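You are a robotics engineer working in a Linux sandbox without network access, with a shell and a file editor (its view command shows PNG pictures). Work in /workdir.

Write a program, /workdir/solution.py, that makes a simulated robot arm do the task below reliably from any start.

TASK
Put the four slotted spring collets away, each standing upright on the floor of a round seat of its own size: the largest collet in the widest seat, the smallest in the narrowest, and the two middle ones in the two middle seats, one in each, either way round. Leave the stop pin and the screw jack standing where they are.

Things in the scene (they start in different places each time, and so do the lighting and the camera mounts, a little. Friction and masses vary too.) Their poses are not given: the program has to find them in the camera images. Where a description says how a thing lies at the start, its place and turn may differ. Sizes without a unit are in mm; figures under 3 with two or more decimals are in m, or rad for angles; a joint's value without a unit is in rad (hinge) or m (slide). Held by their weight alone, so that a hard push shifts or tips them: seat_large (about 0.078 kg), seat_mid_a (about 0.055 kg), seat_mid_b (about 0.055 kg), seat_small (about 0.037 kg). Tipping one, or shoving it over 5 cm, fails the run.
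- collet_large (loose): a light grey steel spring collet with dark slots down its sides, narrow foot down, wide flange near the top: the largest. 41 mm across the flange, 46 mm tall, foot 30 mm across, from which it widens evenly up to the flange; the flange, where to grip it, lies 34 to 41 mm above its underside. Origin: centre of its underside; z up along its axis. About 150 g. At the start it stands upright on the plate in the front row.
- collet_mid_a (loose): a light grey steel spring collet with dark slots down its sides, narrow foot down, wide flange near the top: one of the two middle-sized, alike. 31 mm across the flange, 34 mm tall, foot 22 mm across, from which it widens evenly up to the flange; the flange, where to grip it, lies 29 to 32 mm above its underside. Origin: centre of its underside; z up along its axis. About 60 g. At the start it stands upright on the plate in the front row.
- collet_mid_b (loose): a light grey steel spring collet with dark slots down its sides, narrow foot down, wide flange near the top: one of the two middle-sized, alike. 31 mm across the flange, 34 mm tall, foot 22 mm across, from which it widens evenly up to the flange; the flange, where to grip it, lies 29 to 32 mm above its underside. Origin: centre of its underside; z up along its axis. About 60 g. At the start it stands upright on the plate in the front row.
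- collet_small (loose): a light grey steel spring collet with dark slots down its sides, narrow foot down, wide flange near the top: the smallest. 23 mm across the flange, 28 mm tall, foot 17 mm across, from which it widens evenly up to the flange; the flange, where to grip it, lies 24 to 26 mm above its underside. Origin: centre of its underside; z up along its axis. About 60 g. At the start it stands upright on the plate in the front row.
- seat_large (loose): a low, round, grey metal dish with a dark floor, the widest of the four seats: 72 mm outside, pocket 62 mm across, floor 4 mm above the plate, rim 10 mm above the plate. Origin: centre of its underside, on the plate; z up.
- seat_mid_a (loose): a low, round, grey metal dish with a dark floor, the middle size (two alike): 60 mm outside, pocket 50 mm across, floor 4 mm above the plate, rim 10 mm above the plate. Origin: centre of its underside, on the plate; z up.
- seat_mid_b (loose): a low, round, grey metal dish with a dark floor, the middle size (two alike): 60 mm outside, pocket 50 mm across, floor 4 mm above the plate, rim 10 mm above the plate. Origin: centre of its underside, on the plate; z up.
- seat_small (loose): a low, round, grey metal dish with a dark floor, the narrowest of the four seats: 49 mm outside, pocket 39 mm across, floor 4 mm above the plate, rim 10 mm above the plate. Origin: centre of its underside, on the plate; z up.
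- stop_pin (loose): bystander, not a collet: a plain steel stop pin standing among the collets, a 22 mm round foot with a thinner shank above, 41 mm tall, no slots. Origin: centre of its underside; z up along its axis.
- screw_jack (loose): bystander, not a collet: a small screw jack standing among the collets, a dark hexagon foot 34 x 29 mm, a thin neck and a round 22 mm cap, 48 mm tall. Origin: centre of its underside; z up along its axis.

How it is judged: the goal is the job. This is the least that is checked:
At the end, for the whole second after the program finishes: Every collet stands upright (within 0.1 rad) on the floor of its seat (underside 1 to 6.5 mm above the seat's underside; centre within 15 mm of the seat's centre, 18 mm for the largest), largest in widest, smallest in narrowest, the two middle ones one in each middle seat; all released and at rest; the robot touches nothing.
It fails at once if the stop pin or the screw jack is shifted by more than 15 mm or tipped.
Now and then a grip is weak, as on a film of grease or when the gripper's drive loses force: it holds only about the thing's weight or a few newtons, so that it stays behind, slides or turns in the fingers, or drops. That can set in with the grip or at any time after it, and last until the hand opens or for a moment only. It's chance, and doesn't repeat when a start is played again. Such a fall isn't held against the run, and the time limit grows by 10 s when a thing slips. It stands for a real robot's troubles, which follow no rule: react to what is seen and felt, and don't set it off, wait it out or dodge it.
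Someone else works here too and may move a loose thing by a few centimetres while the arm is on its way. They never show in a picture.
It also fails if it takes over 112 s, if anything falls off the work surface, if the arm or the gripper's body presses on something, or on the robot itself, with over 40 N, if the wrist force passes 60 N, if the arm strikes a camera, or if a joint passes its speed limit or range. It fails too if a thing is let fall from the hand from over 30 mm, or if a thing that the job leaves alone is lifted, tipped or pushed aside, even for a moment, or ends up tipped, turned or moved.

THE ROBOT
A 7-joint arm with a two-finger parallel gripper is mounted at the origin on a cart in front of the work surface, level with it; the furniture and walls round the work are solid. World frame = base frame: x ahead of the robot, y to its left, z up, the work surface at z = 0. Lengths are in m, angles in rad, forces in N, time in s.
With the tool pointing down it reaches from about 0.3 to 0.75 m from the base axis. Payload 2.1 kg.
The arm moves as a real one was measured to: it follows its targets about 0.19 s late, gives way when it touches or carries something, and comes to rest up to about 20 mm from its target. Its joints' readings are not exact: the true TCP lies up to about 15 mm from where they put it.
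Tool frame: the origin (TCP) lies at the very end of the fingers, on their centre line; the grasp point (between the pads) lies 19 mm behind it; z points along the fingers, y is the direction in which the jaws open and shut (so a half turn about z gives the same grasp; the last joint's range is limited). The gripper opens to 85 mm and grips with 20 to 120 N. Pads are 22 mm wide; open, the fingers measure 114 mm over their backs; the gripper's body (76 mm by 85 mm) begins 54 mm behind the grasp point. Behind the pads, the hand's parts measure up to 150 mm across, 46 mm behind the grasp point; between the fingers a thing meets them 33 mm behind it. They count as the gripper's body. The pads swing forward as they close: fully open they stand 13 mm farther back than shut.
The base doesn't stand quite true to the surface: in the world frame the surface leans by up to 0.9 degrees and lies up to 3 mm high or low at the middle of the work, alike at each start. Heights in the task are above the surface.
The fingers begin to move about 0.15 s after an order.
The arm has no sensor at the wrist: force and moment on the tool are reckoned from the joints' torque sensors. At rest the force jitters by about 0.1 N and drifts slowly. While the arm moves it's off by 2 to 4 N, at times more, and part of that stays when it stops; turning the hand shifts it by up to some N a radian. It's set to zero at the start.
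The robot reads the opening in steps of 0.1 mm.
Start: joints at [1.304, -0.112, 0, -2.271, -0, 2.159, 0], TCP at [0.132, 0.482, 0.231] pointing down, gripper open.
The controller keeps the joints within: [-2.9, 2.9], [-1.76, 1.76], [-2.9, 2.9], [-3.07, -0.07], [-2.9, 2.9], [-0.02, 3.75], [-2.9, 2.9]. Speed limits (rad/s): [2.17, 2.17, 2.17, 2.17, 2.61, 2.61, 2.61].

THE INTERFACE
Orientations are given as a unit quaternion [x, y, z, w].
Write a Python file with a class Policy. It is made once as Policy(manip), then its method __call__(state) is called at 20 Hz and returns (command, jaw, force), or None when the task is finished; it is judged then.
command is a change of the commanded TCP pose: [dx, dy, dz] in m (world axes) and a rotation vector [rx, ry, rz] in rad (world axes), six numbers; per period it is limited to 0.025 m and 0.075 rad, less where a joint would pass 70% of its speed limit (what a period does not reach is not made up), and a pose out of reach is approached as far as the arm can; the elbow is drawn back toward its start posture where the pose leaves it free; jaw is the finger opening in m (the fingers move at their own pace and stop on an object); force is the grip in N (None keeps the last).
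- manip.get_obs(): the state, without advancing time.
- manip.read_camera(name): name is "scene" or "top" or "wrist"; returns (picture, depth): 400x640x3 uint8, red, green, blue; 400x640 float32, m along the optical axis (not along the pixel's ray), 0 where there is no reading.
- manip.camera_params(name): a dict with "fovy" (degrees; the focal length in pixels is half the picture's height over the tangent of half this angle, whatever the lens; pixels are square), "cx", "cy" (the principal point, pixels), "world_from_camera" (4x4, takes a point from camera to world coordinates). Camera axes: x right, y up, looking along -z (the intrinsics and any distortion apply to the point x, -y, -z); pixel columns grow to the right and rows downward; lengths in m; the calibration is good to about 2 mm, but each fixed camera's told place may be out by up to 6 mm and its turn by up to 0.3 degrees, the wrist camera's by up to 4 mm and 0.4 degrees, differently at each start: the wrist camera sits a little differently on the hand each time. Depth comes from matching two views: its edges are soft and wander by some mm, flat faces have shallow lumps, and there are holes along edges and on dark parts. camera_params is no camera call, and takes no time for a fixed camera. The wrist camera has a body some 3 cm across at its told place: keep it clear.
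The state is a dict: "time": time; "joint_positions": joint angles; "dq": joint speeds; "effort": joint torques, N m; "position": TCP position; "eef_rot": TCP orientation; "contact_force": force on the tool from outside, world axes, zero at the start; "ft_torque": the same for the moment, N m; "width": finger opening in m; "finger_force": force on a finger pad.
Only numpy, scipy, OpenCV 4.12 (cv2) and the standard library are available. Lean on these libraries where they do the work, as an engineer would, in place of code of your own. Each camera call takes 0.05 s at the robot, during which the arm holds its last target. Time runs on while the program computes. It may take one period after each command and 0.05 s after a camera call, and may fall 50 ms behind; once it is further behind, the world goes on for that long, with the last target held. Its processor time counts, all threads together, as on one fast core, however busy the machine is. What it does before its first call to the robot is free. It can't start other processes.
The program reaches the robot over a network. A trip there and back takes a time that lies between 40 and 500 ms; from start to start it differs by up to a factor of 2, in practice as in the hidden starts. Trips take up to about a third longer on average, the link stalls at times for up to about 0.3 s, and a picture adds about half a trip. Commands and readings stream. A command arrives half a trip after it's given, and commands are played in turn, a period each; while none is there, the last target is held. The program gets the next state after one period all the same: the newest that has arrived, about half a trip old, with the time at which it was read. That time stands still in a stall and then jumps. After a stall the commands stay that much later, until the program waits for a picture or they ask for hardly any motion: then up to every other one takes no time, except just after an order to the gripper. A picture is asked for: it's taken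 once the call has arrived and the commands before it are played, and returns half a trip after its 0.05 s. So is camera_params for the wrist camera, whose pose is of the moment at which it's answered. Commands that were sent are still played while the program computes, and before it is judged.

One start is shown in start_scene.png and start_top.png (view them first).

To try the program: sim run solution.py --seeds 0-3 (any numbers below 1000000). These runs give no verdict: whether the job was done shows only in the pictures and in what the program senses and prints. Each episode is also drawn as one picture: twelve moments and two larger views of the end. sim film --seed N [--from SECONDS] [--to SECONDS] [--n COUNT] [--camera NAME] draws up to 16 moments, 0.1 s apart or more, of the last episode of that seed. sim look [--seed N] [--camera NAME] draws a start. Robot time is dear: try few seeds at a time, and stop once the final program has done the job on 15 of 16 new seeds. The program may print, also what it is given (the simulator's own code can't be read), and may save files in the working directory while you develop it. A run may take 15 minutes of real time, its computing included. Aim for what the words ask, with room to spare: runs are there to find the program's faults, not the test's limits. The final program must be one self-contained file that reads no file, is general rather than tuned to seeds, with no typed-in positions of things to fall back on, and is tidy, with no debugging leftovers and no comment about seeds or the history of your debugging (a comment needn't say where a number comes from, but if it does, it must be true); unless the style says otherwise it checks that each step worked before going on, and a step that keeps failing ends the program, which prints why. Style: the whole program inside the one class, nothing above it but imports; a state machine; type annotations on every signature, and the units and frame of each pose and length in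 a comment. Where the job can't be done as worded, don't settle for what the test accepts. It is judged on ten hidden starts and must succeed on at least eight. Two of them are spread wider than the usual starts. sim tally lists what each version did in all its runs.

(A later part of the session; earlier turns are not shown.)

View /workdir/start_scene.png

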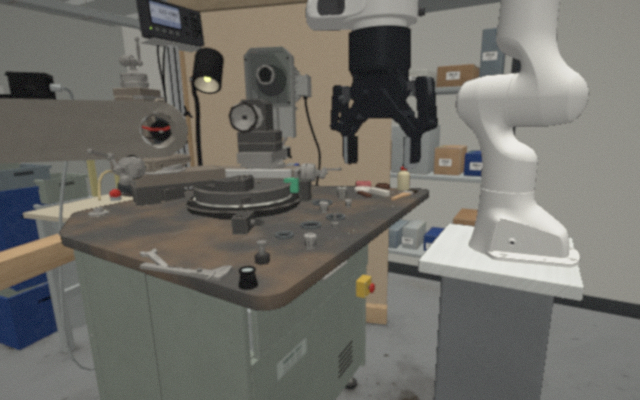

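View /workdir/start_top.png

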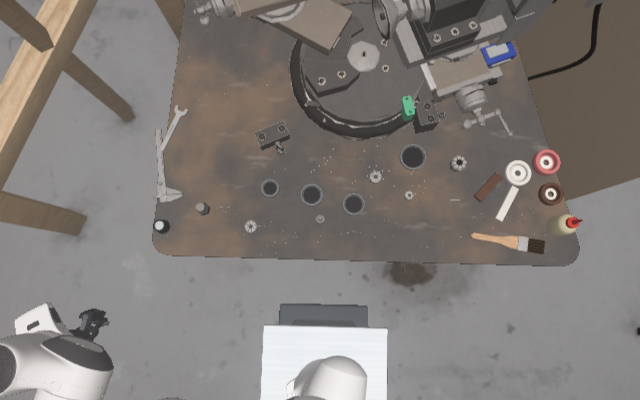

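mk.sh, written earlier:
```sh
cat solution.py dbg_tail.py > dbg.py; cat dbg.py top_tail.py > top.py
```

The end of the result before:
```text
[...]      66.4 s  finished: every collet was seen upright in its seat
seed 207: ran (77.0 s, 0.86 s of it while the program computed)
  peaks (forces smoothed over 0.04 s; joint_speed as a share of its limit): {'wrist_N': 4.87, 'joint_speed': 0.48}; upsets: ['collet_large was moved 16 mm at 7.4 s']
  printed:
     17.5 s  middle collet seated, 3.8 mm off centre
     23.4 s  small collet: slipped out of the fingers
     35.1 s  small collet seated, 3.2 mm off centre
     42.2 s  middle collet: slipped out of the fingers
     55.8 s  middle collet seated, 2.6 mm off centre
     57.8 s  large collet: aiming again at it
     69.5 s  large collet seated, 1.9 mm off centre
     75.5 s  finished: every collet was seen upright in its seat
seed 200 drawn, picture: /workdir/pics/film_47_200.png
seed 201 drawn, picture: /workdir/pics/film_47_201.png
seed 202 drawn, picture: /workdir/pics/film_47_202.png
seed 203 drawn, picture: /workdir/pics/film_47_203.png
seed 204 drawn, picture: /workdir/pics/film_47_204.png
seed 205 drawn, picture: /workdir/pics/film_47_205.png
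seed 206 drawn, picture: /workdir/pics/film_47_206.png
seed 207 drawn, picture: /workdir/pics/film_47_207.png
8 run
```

```bash
cd /workdir; sim run solution.py --seeds 208-215; python3 -c "
import cv2,glob,numpy as np
ims=[]
for s in range(200,216):
    im=cv2.imread(glob.glob(f'pics/film_*_{s}.png')[0])[675:,600:][130:310,100:520]
    im=cv2.resize(im,None,fx=1.8,fy=1.8,interpolation=cv2.INTER_CUBIC); cv2.putText(im,str(s),(5,20),0,.7,(0,255,255),2); ims.append(im)
for k in (0,1): cv2.imwrite(f'e{k}.png',np.vstack([np.hstack(ims[i:i+2]) for i in range(8*k,8*k+8,2)]))
"
```

View /workdir/e0.png

View /workdir/e1.png

```text
seed 208: ran (68.78 s, 0.82 s of it while the program computed)
  peaks (forces smoothed over 0.04 s; joint_speed as a share of its limit): {'wrist_N': 4.58, 'joint_speed': 0.37}
  printed:
     18.5 s  middle collet seated, 2.5 mm off centre
     32.4 s  small collet seated, 4.3 mm off centre
     48.9 s  large collet seated, 3.7 mm off centre
     61.6 s  middle collet seated, 3.3 mm off centre
     67.2 s  finished: every collet was seen upright in its seat
seed 209: ran (64.68 s, 1.23 s of it while the program computed)
  peaks (forces smoothed over 0.04 s; joint_speed as a share of its limit): {'wrist_N': 5.99, 'joint_speed': 0.46}
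  printed:
     19.7 s  middle collet seated, 0.9 mm off centre
     33.3 s  large collet seated, 4.0 mm off centre
     46.4 s  small collet seated, 4.7 mm off centre
     58.7 s  middle collet seated, 2.0 mm off centre
     63.1 s  finished: every collet was seen upright in its seat
seed 210: ran (69.47 s, 0.97 s of it while the program computed)
  peaks (forces smoothed over 0.04 s; joint_speed as a share of its limit): {'wrist_N': 6.0, 'joint_speed': 0.64}; upsets: ['collet_large was moved 23 mm at 8.3 s']
  printed:
     19.0 s  middle collet seated, 1.6 mm off centre
     20.8 s  large collet: aiming again at it
     33.2 s  large collet seated, 3.2 mm off centre
     45.8 s  middle collet seated, 2.5 mm off centre
     61.6 s  small collet seated, 4.3 mm off centre
     67.9 s  finished: every collet was seen upright in its seat
seed 211: ran (65.44 s, 1.07 s of it while the program computed)
  peaks (forces smoothed over 0.04 s; joint_speed as a share of its limit): {'wrist_N': 4.95, 'joint_speed': 0.43}; upsets: ['collet_large was moved 22 mm at 8.3 s']
  printed:
     18.9 s  middle collet seated, 3.6 mm off centre
     31.0 s  small collet seated, 4.0 mm off centre
     32.3 s  large collet: aiming again at it
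     44.4 s  large collet seated, 2.0 mm off centre
     55.6 s  middle collet seated, 3.6 mm off centre
     63.9 s  finished: every collet was seen upright in its seat
seed 212: ran (64.1 s, 0.71 s of it while the program computed)
  peaks (forces smoothed over 0.04 s; joint_speed as a share of its limit): {'wrist_N': 5.0, 'joint_speed': 0.49}
  printed:
     18.6 s  middle collet seated, 2.8 mm off centre
     30.6 s  small collet seated, 5.5 mm off centre
     42.1 s  middle collet seated, 2.2 mm off centre
     56.5 s  large collet seated, 2.7 mm off centre
     62.5 s  finished: every collet was seen upright in its seat
seed 213: ran (68.25 s, 0.34 s of it while the program computed)
  peaks (forces smoothed over 0.04 s; joint_speed as a share of its limit): {'wrist_N': 5.42, 'joint_speed': 0.48}
  printed:
     19.8 s  small collet seated, 5.2 mm off centre
     31.9 s  middle collet seated, 0.8 mm off centre
     46.3 s  large collet seated, 3.8 mm off centre
     61.5 s  middle collet seated, 3.0 mm off centre
     66.7 s  finished: every collet was seen upright in its seat
seed 214: ran (71.17 s, 0.72 s of it while the program computed)
  peaks (forces smoothed over 0.04 s; joint_speed as a share of its limit): {'wrist_N': 5.1, 'joint_speed': 0.42}; upsets: ['collet_large was moved 24 mm at 38.1 s']
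  printed:
     17.6 s  middle collet seated, 3.0 mm off centre
     29.6 s  middle collet seated, 1.3 mm off centre
     43.9 s  small collet seated, 3.6 mm off centre
     65.1 s  large collet seated, 2.0 mm off centre
     69.6 s  finished: every collet was seen upright in its seat
seed 215: ran (69.56 s, 0.48 s of it while the program computed)
  peaks (forces smoothed over 0.04 s; joint_speed as a share of its limit): {'wrist_N': 5.35, 'joint_speed': 0.46}; upsets: ['collet_large was moved 25 mm at 21.3 s']
  printed:
     17.9 s  middle collet seated, 2.0 mm off centre
     33.3 s  small collet seated, 2.2 mm off centre
     35.7 s  large collet: aiming again at it
     48.2 s  large collet seated, 5.0 mm off centre
     63.5 s  middle collet seated, 5.1 mm off centre
     68.0 s  finished: every collet was seen upright in its seat
seed 208 drawn, picture: /workdir/pics/film_55_208.png
seed 209 drawn, picture: /workdir/pics/film_55_209.png
seed 210 drawn, picture: /workdir/pics/film_55_210.png
seed 211 drawn, picture: /workdir/pics/film_55_211.png
seed 212 drawn, picture: /workdir/pics/film_55_212.png
seed 213 drawn, picture: /workdir/pics/film_55_213.png
seed 214 drawn, picture: /workdir/pics/film_55_214.png
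seed 215 drawn, picture: /workdir/pics/film_55_215.png
8 run
```

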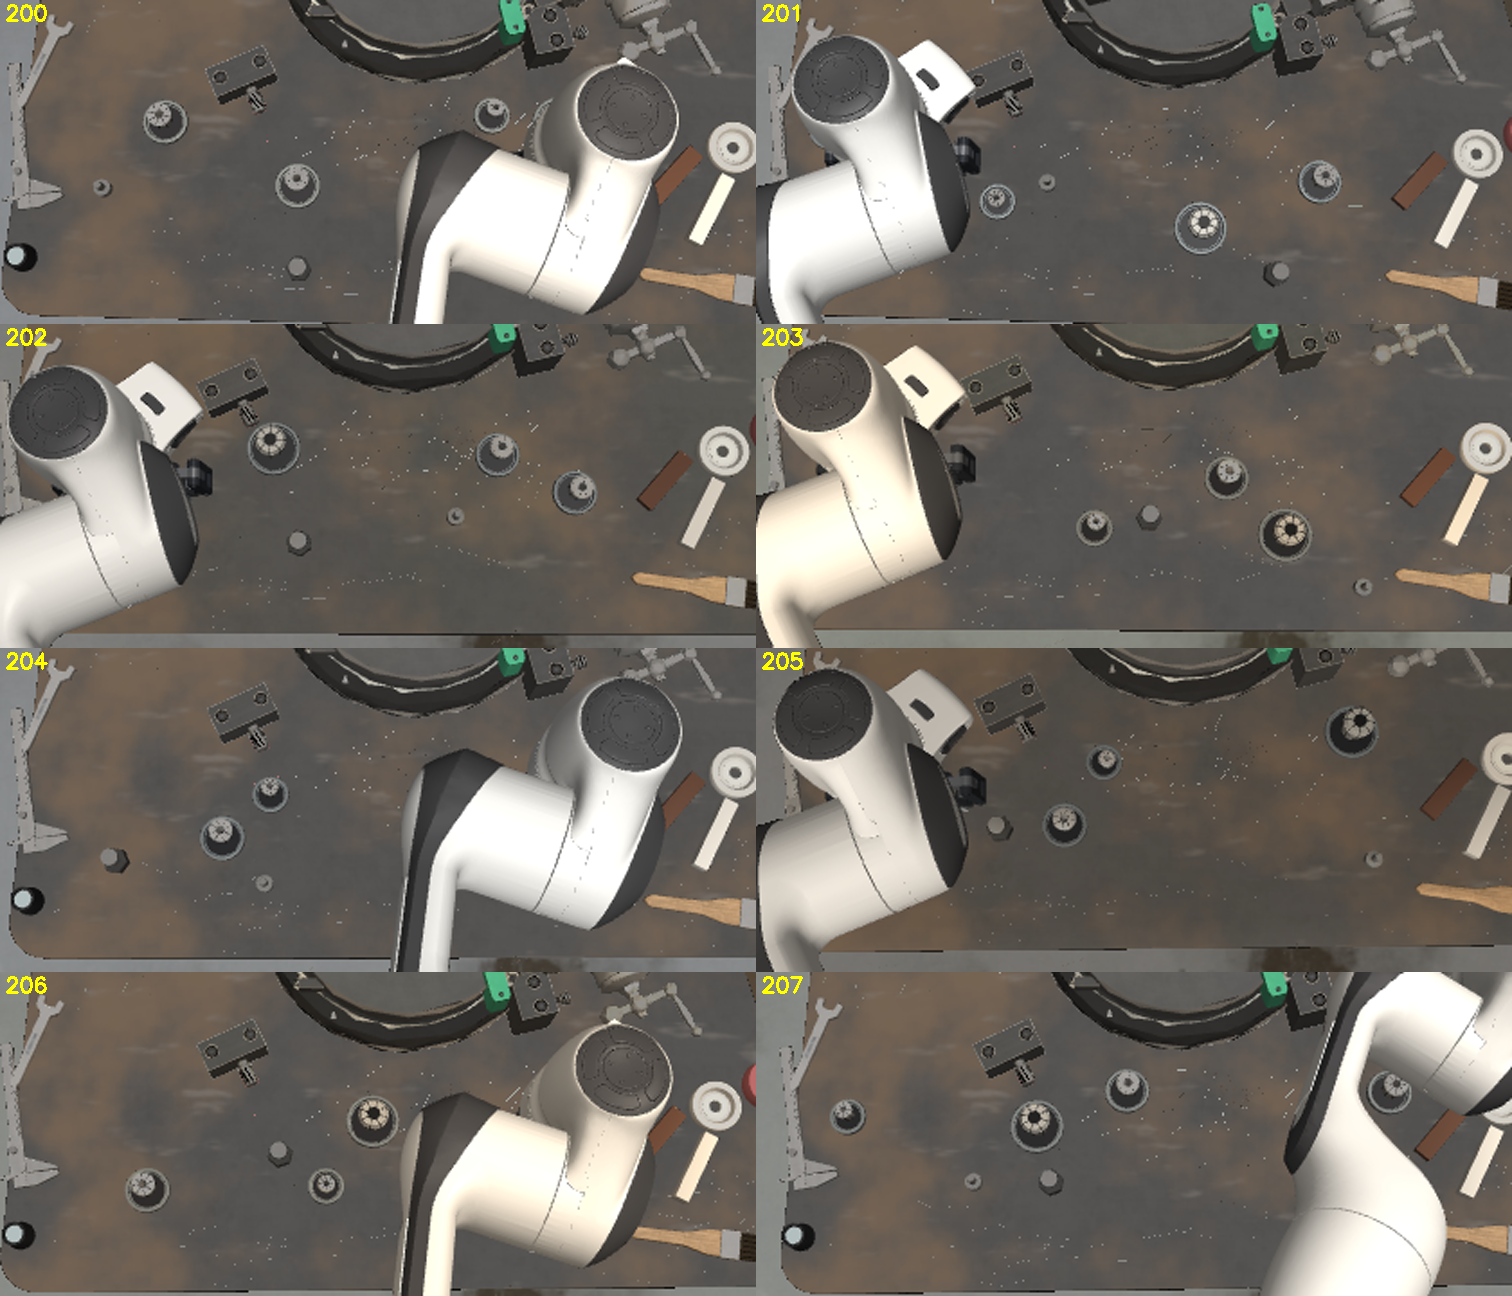

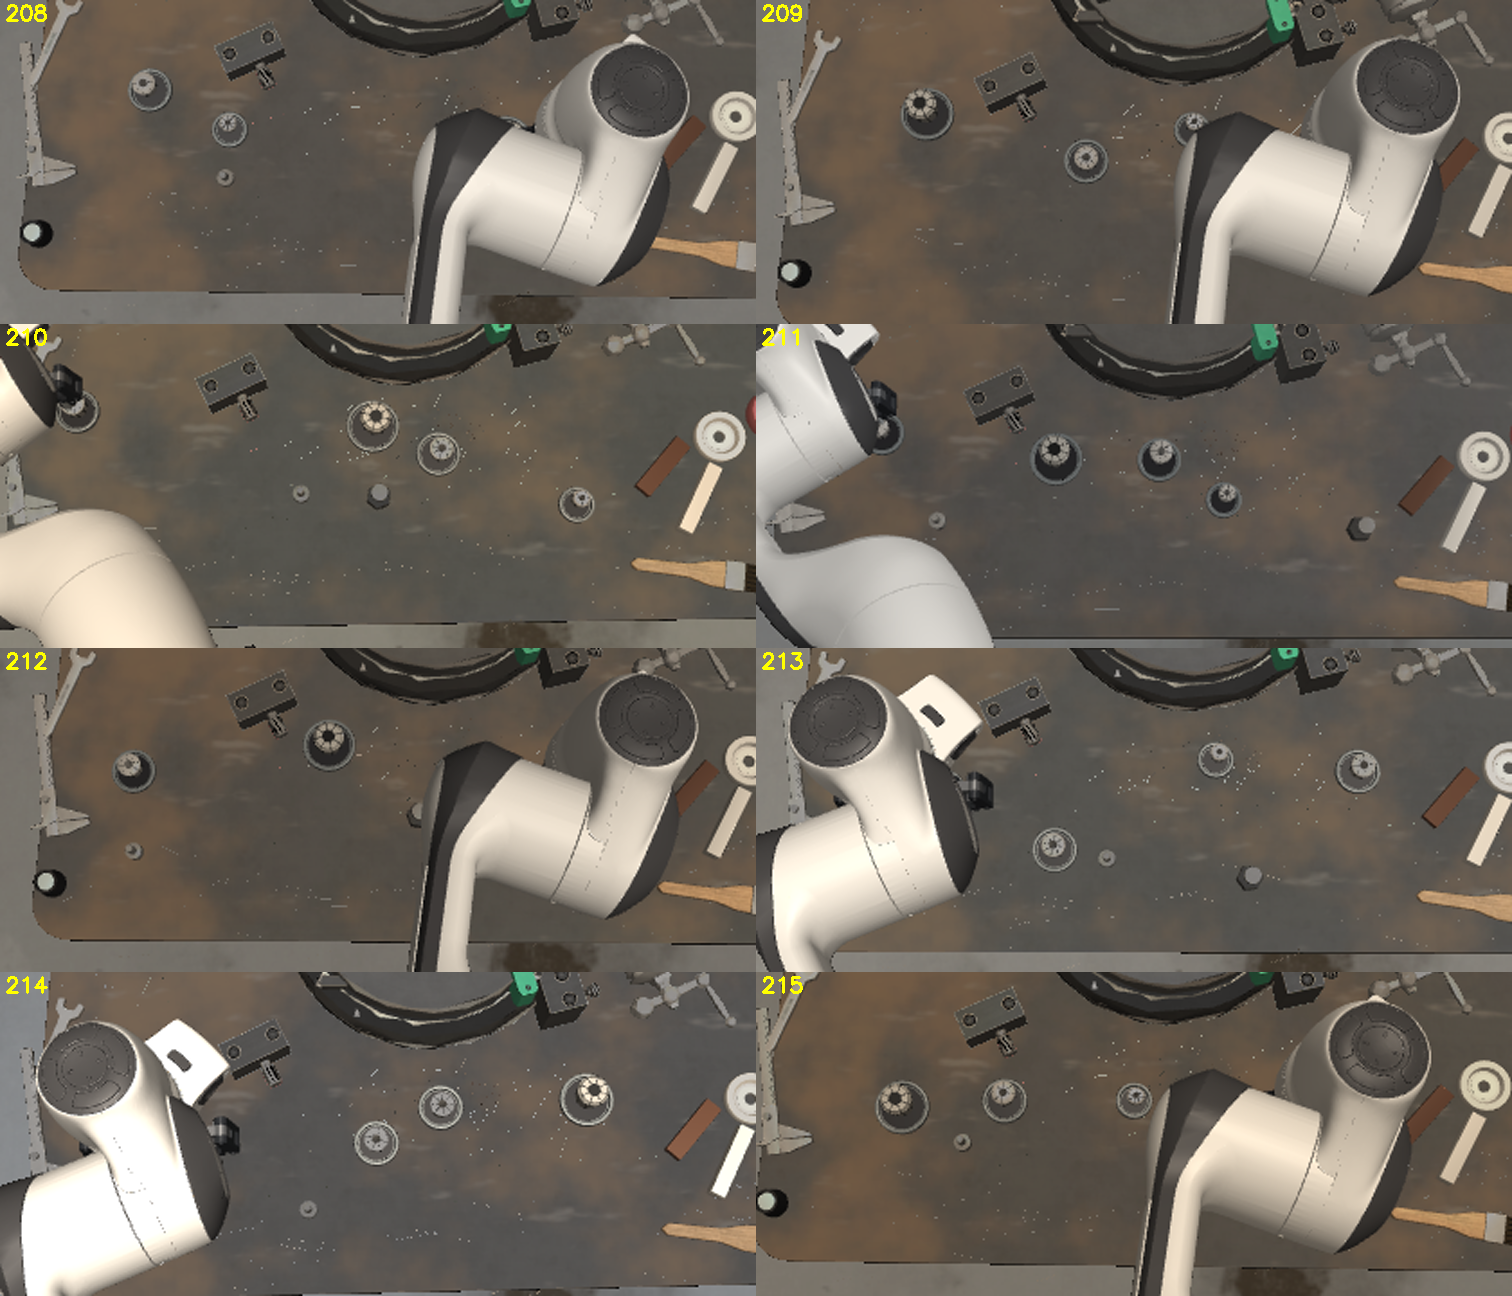

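```bash
cd /workdir; for s in $(seq 200 215); do f=$(sim look --seed $s --camera top | sed 's/picture: //'); cp $f d/st$s.png; done; python3 -c "
import cv2,glob,numpy as np
ims=[];S=cv2.SIFT_create()
for s in range(200,216):
    e=cv2.imread(glob.glob(f'pics/film_*_{s}.png')[0],0)[675:,600:]; a=cv2.imread(f'd/st{s}.png',0)
    k1,d1=S.detectAndCompute(a,None);k2,d2=S.detectAndCompute(e,None)
    m=[x for x,y in cv2.BFMatcher().knnMatch(d1,d2,k=2) if x.distance<.75*y.distance]
    H,_=cv2.findHomography(np.float32([k1[x.queryIdx].pt for x in m]),np.float32([k2[x.trainIdx].pt for x in m]),cv2.RANSAC,1.5)
    a=cv2.warpPerspective(a,H,(600,450)); im=np.dstack([e,e,a])[150:310,100:520]
    im=cv2.resize(cv2.convertScaleAbs(im,alpha=1.5),None,fx=1.8,fy=1.8,interpolation=cv2.INTER_CUBIC); cv2.putText(im,str(s),(5,20),0,.7,(0,255,255),2); ims.append(im)
for k in (0,1): cv2.imwrite(f'e{k}.png',np.vstack([np.hstack(ims[i:i+2]) for i in range(8*k,8*k+8,2)]))
"; sim tally solution.py | tail -30
```

View /workdir/e0.png

View /workdir/e1.png

```text
version 1, p0.py: 2 runs, on seeds 0-1; peak wrist force 0 N, highest fall 0 mm, largest shift of a thing to be left alone 0 mm
version 2, p1.py: 1 runs, on seeds 0; peak wrist force 1 N, highest fall 0 mm, largest shift of a thing to be left alone 0 mm
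version 3, p2.py: 6 runs, on seeds 1-6; peak wrist force 3 N, highest fall 0 mm, largest shift of a thing to be left alone 0 mm
version 4, dbg.py: 2 runs, on seeds 0-1; peak wrist force 6 N, highest fall 0 mm, largest shift of a thing to be left alone 0 mm
version 5, dbg.py: 8 runs, on seeds 2-9; peak wrist force 10 N, highest fall 0 mm, largest shift of a thing to be left alone 0 mm
version 6, top.py: 4 runs, on seeds 10-13; peak wrist force 14 N, highest fall 2 mm, largest shift of a thing to be left alone 0 mm
version 7, top.py: 4 runs, on seeds 10-11,14-15; peak wrist force 4 N, highest fall 2 mm, largest shift of a thing to be left alone 14 mm
version 8, top.py: 4 runs, on seeds 11,16-18; peak wrist force 4 N, highest fall 0 mm, largest shift of a thing to be left alone 4 mm
version 9, top.py: 2 runs, on seeds 19-20; peak wrist force 6 N, highest fall 0 mm, largest shift of a thing to be left alone 0 mm
version 10, solution.py: 6 runs, on seeds 100-105; peak wrist force 5 N, highest fall 0 mm, largest shift of a thing to be left alone 0 mm
version 11, solution.py as it stands: 16 runs, on seeds 200-215; peak wrist force 6 N, highest fall 0 mm, largest shift of a thing to be left alone 0 mm
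```

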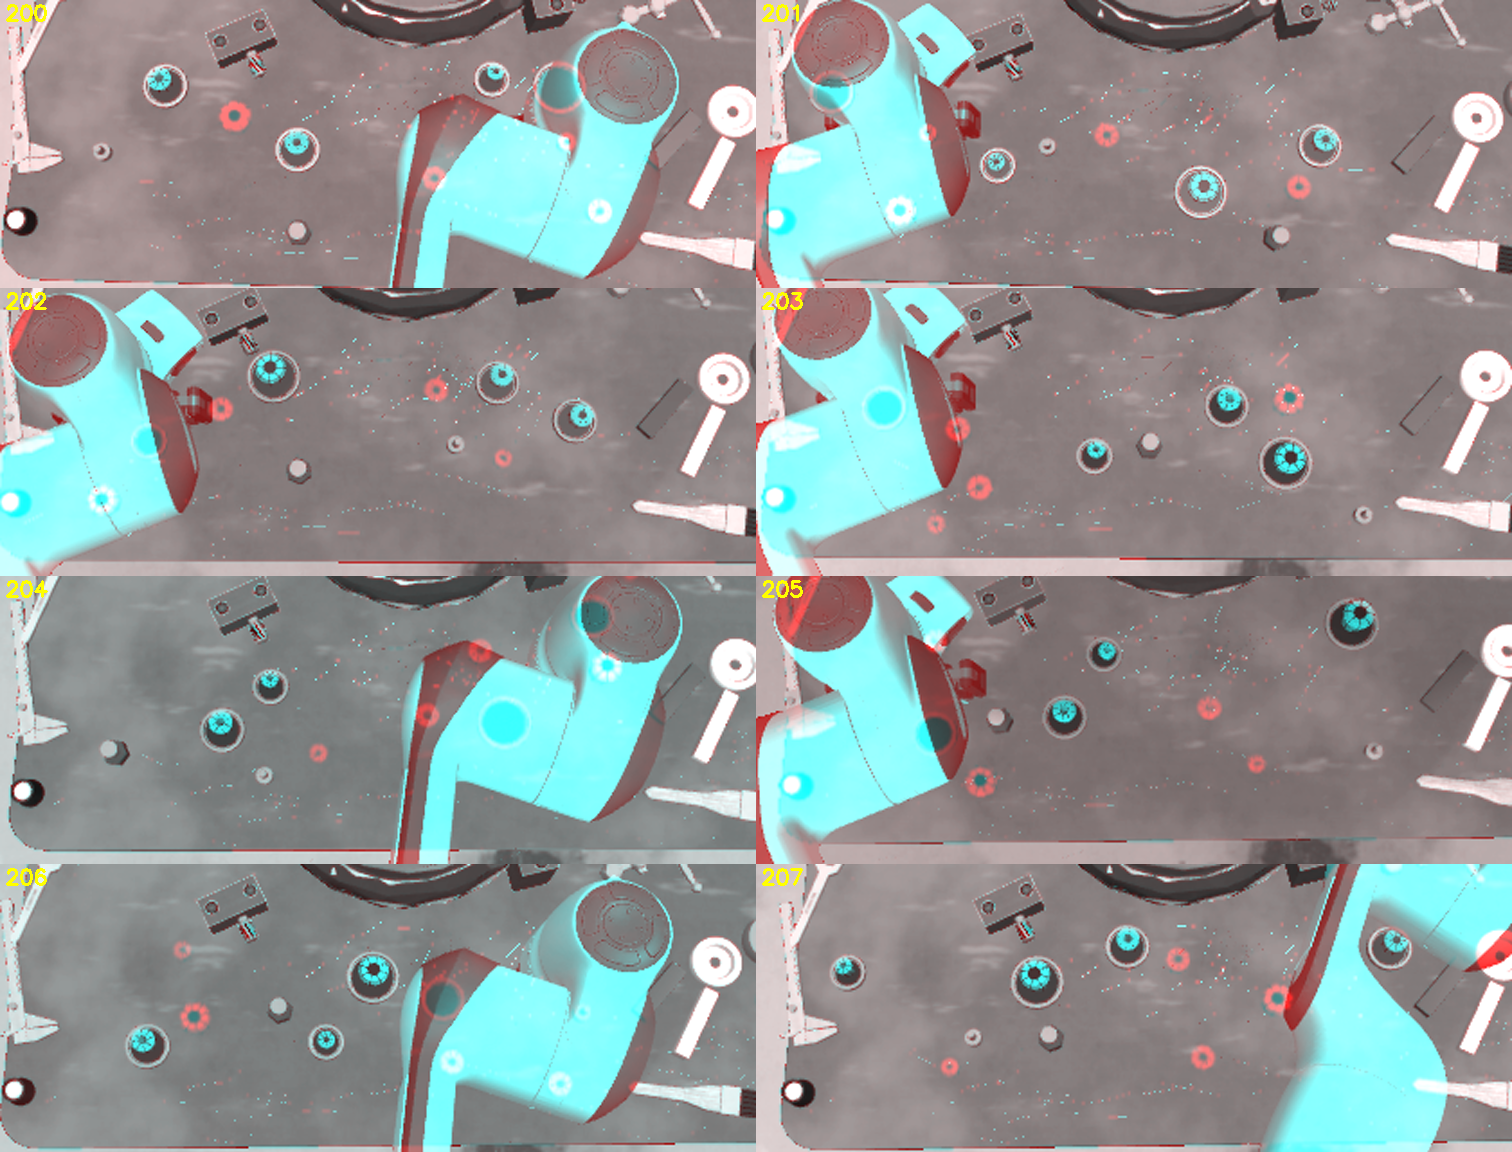

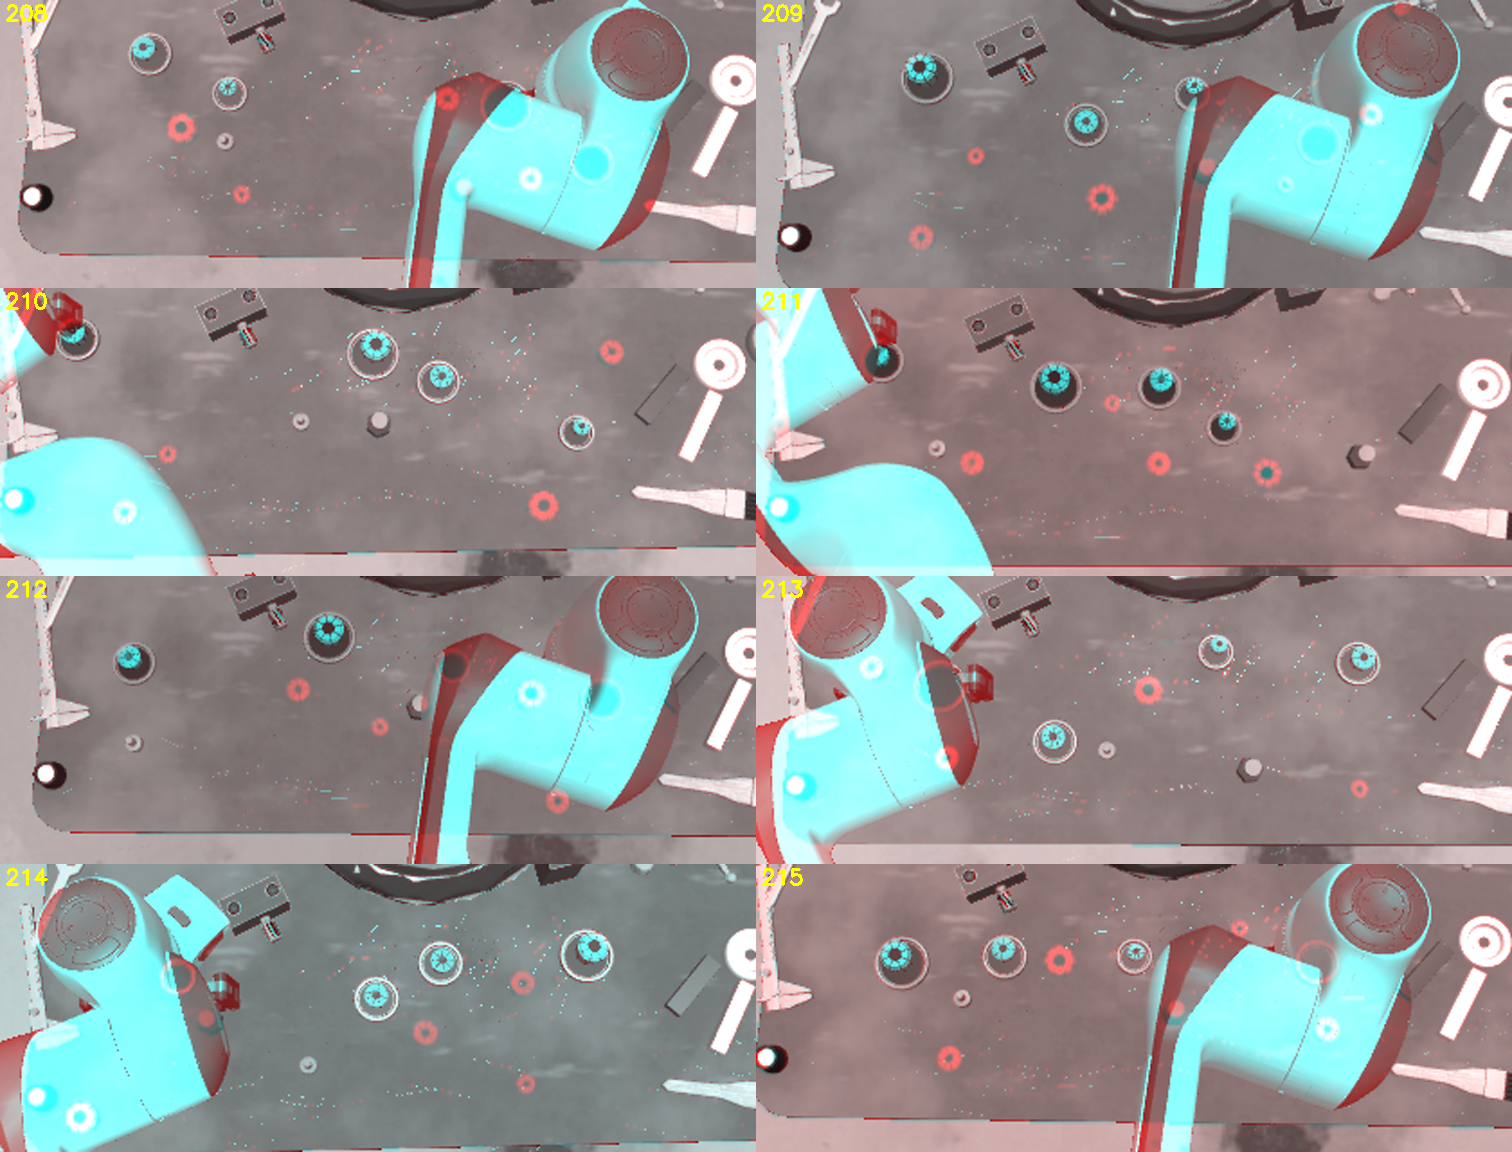

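```bash
cd /workdir; for s in 10 11 14 15 16 17 18; do f=$(sim look --seed $s --camera top | sed 's/picture: //'); cp $f d/st$s.png; done; python3 -c "
import cv2,glob,numpy as np
ims=[];S=cv2.SIFT_create()
for v,s in [(27,10),(27,11),(27,14),(27,15),(31,11),(31,16),(31,17),(31,18)]:
    e=cv2.imread(f'pics/film_{v}_{s}.png',0)[675:,600:]; a=cv2.imread(f'd/st{s}.png',0)
    k1,d1=S.detectAndCompute(a,None);k2,d2=S.detectAndCompute(e,None)
    m=[x for x,y in cv2.BFMatcher().knnMatch(d1,d2,k=2) if x.distance<.75*y.distance]
    H,_=cv2.findHomography(np.float32([k1[x.queryIdx].pt for x in m]),np.float32([k2[x.trainIdx].pt for x in m]),cv2.RANSAC,1.5)
    a=cv2.warpPerspective(a,H,(600,450)); im=np.dstack([e,e,a])[150:310,100:520]
    im=cv2.resize(cv2.convertScaleAbs(im,alpha=1.5),None,fx=1.8,fy=1.8,interpolation=cv2.INTER_CUBIC); cv2.putText(im,f'{v} {s}',(5,20),0,.7,(0,255,255),2); ims.append(im)
cv2.imwrite('m.png',np.vstack([np.hstack(ims[i:i+2]) for i in range(0,8,2)]))
"
```

View /workdir/m.png

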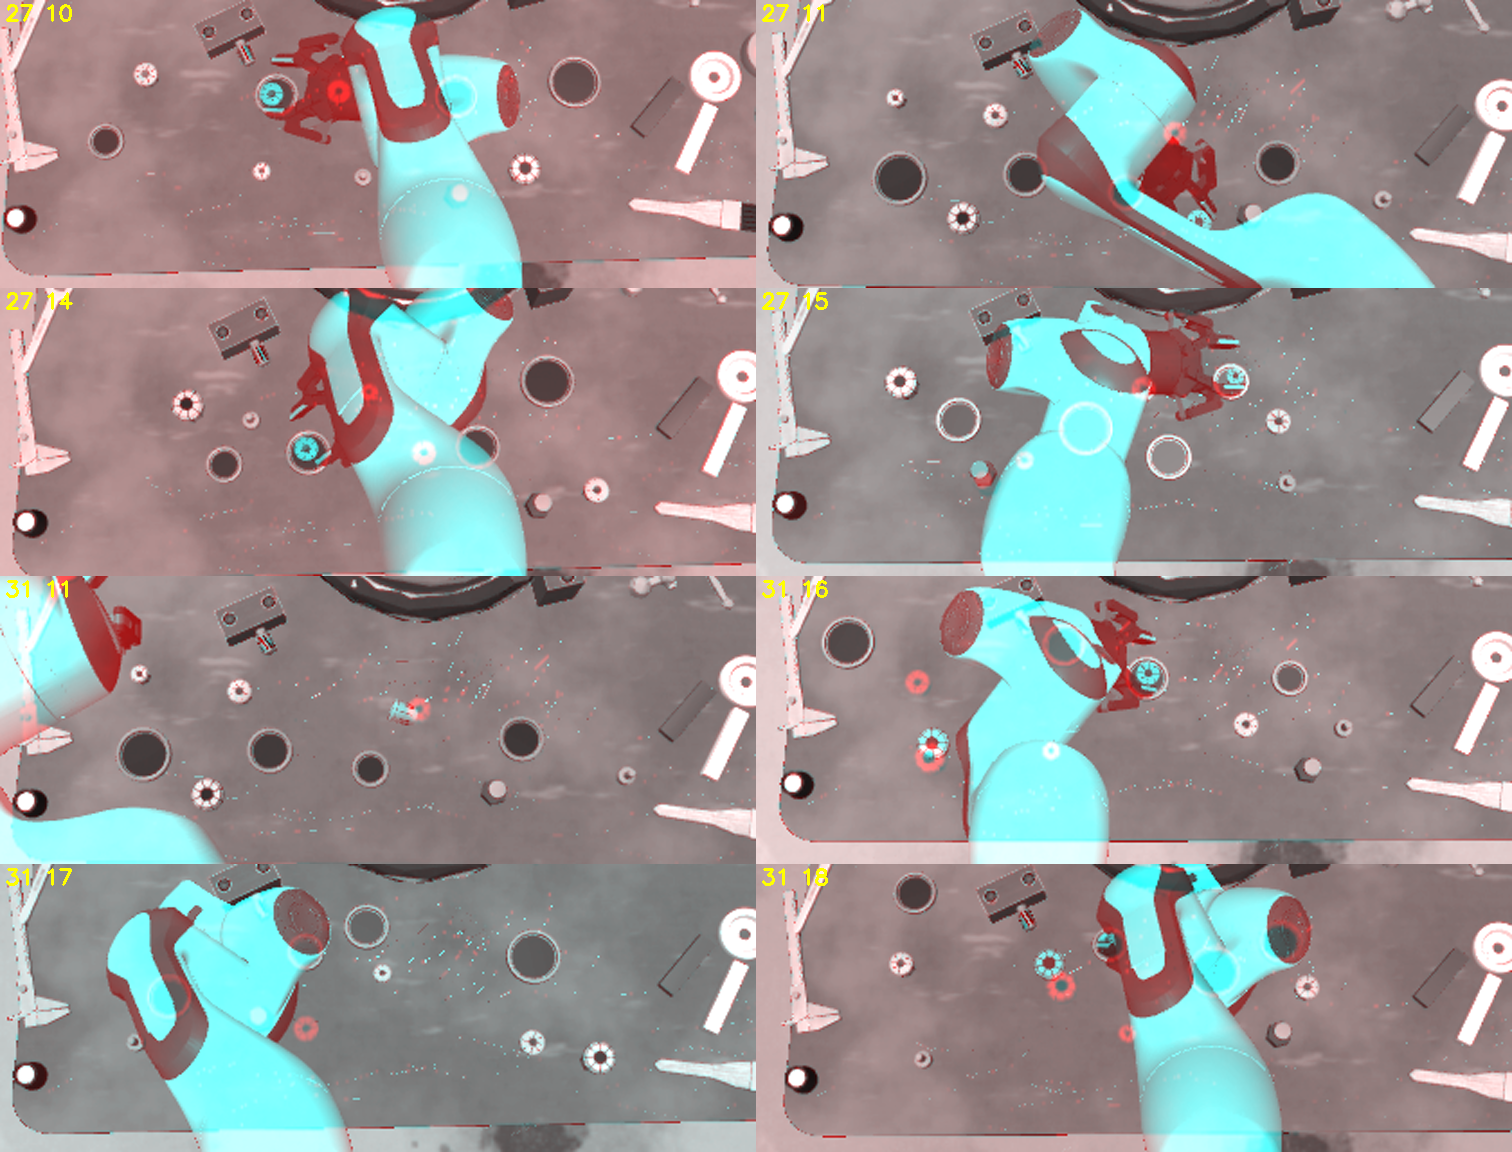

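```bash
cd /workdir; sim film --seed 15 --from 9 --to 39 --n 16 --camera scene; sim film --seed 15 --from 5 --to 23 --n 2 --camera top
```

```text
picture: /workdir/pics/part_1_15.png
picture: /workdir/pics/part_2_15.png
```

View /workdir/pics/part_1_15.png

```bash
cd /workdir; sim film --seed 15 --from 3.6 --to 23.6 --n 9 --camera top
```

View /workdir/pics/part_3_15.png

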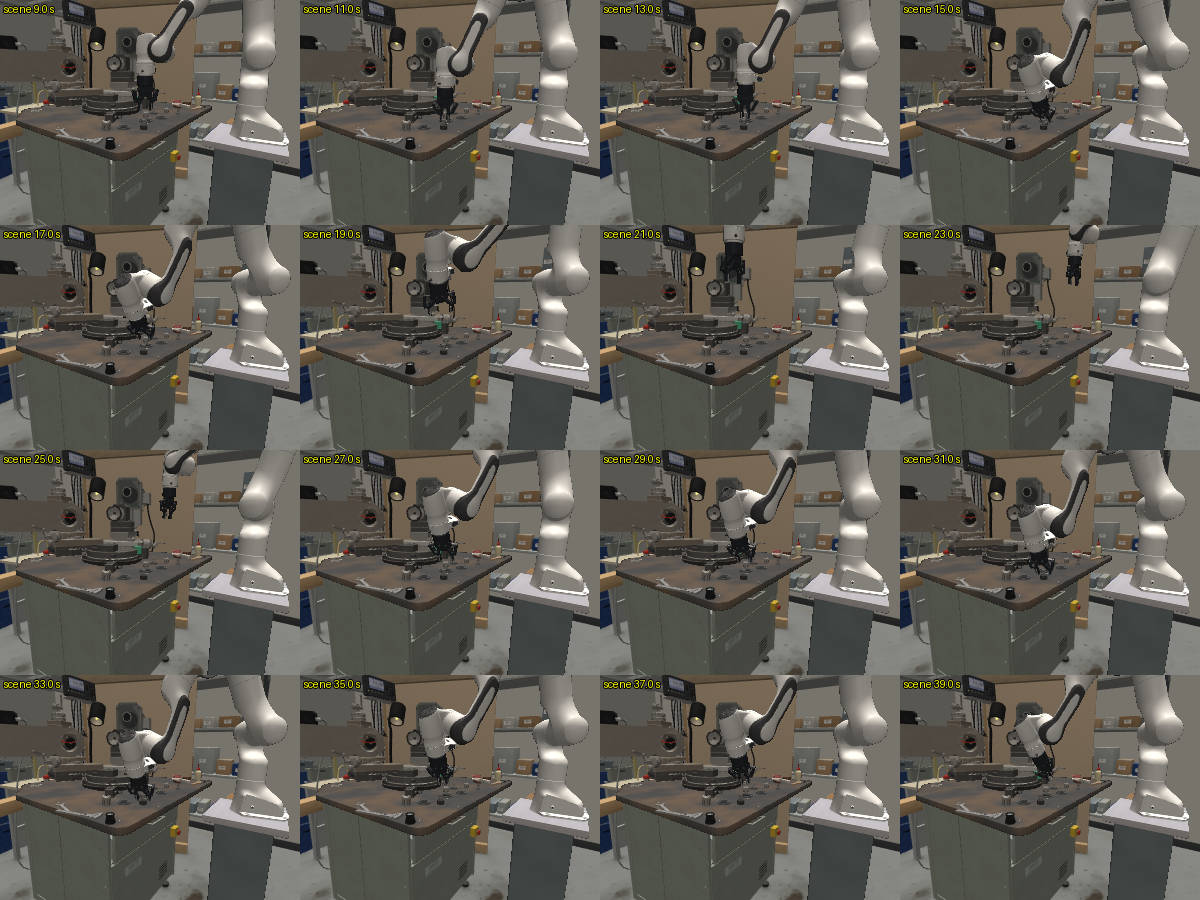

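```text
picture: /workdir/pics/part_3_15.png
```

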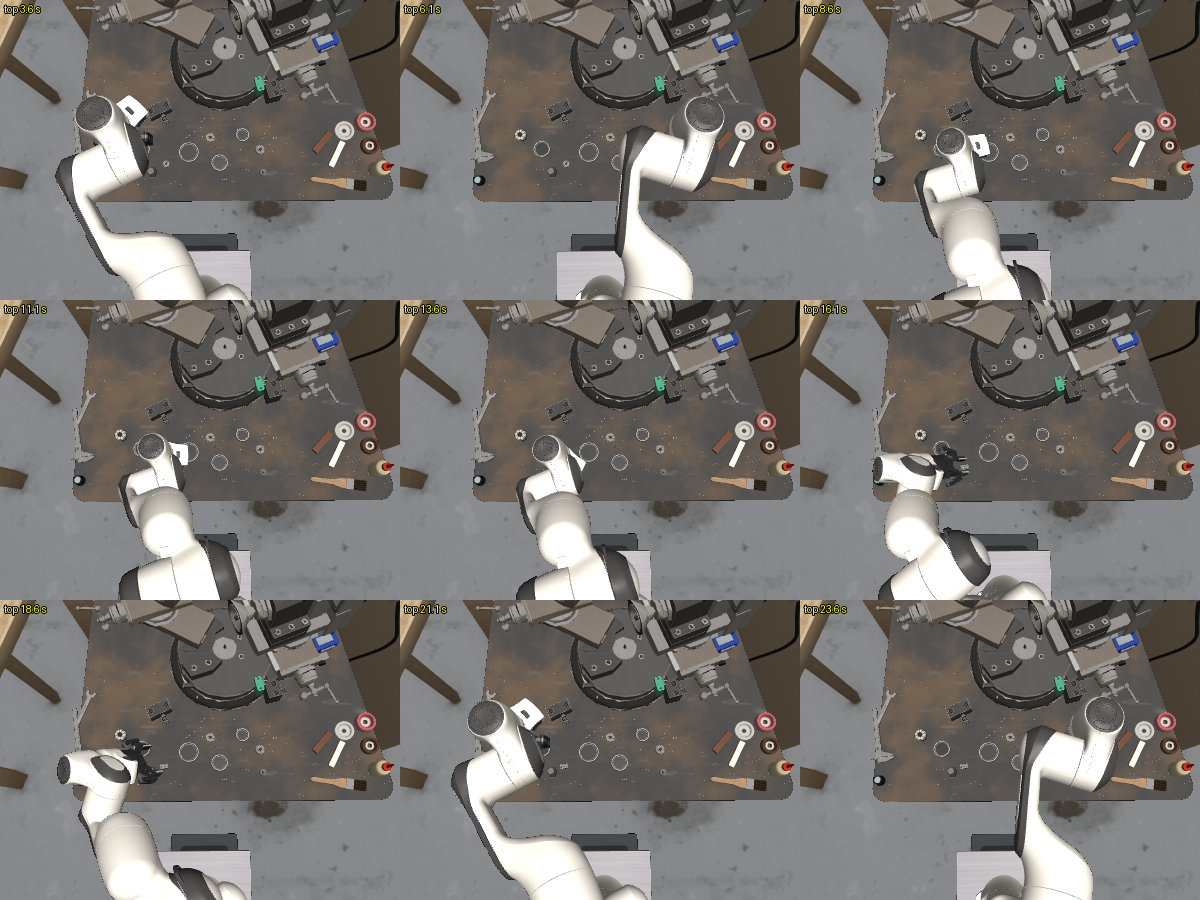

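```bash
cd /workdir; f=$(sim film --seed 15 --from 6.1 --to 49 --n 16 --camera top | sed 's/picture: //'); python3 -c "
import cv2,numpy as np
a=cv2.imread('pics/part_3_15.png'); e=cv2.imread('pics/film_27_15.png')[675:,600:]; e=cv2.resize(e,(400,300),interpolation=cv2.INTER_AREA)
c=lambda x:cv2.resize(x[140:200,120:190],None,fx=7,fy=7,interpolation=cv2.INTER_CUBIC)
o=np.hstack([c(a[:300,400:800]),c(a[600:,800:]),c(e)]); o[217]=(0,255,255); cv2.imwrite('m.png',o)"
```

View /workdir/m.png

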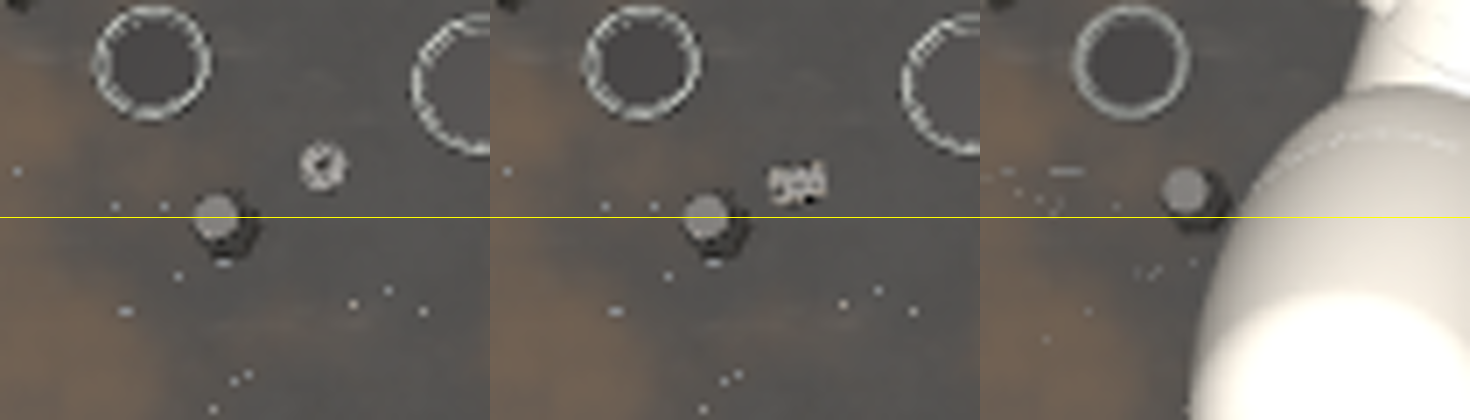

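```bash
cd /workdir; rm -rf d __pycache__ a?.py p?.py t?.py k.py u.py rp.py ed.py dbg*.py top*.py mk.sh m*.png e?.png; ls; sim tally solution.py | tail -1
```

```text
pics
solution.py
start_scene.png
start_top.png
version 11, solution.py as it stands: 16 runs, on seeds 200-215; peak wrist force 6 N, highest fall 0 mm, largest shift of a thing to be left alone 0 mm
```

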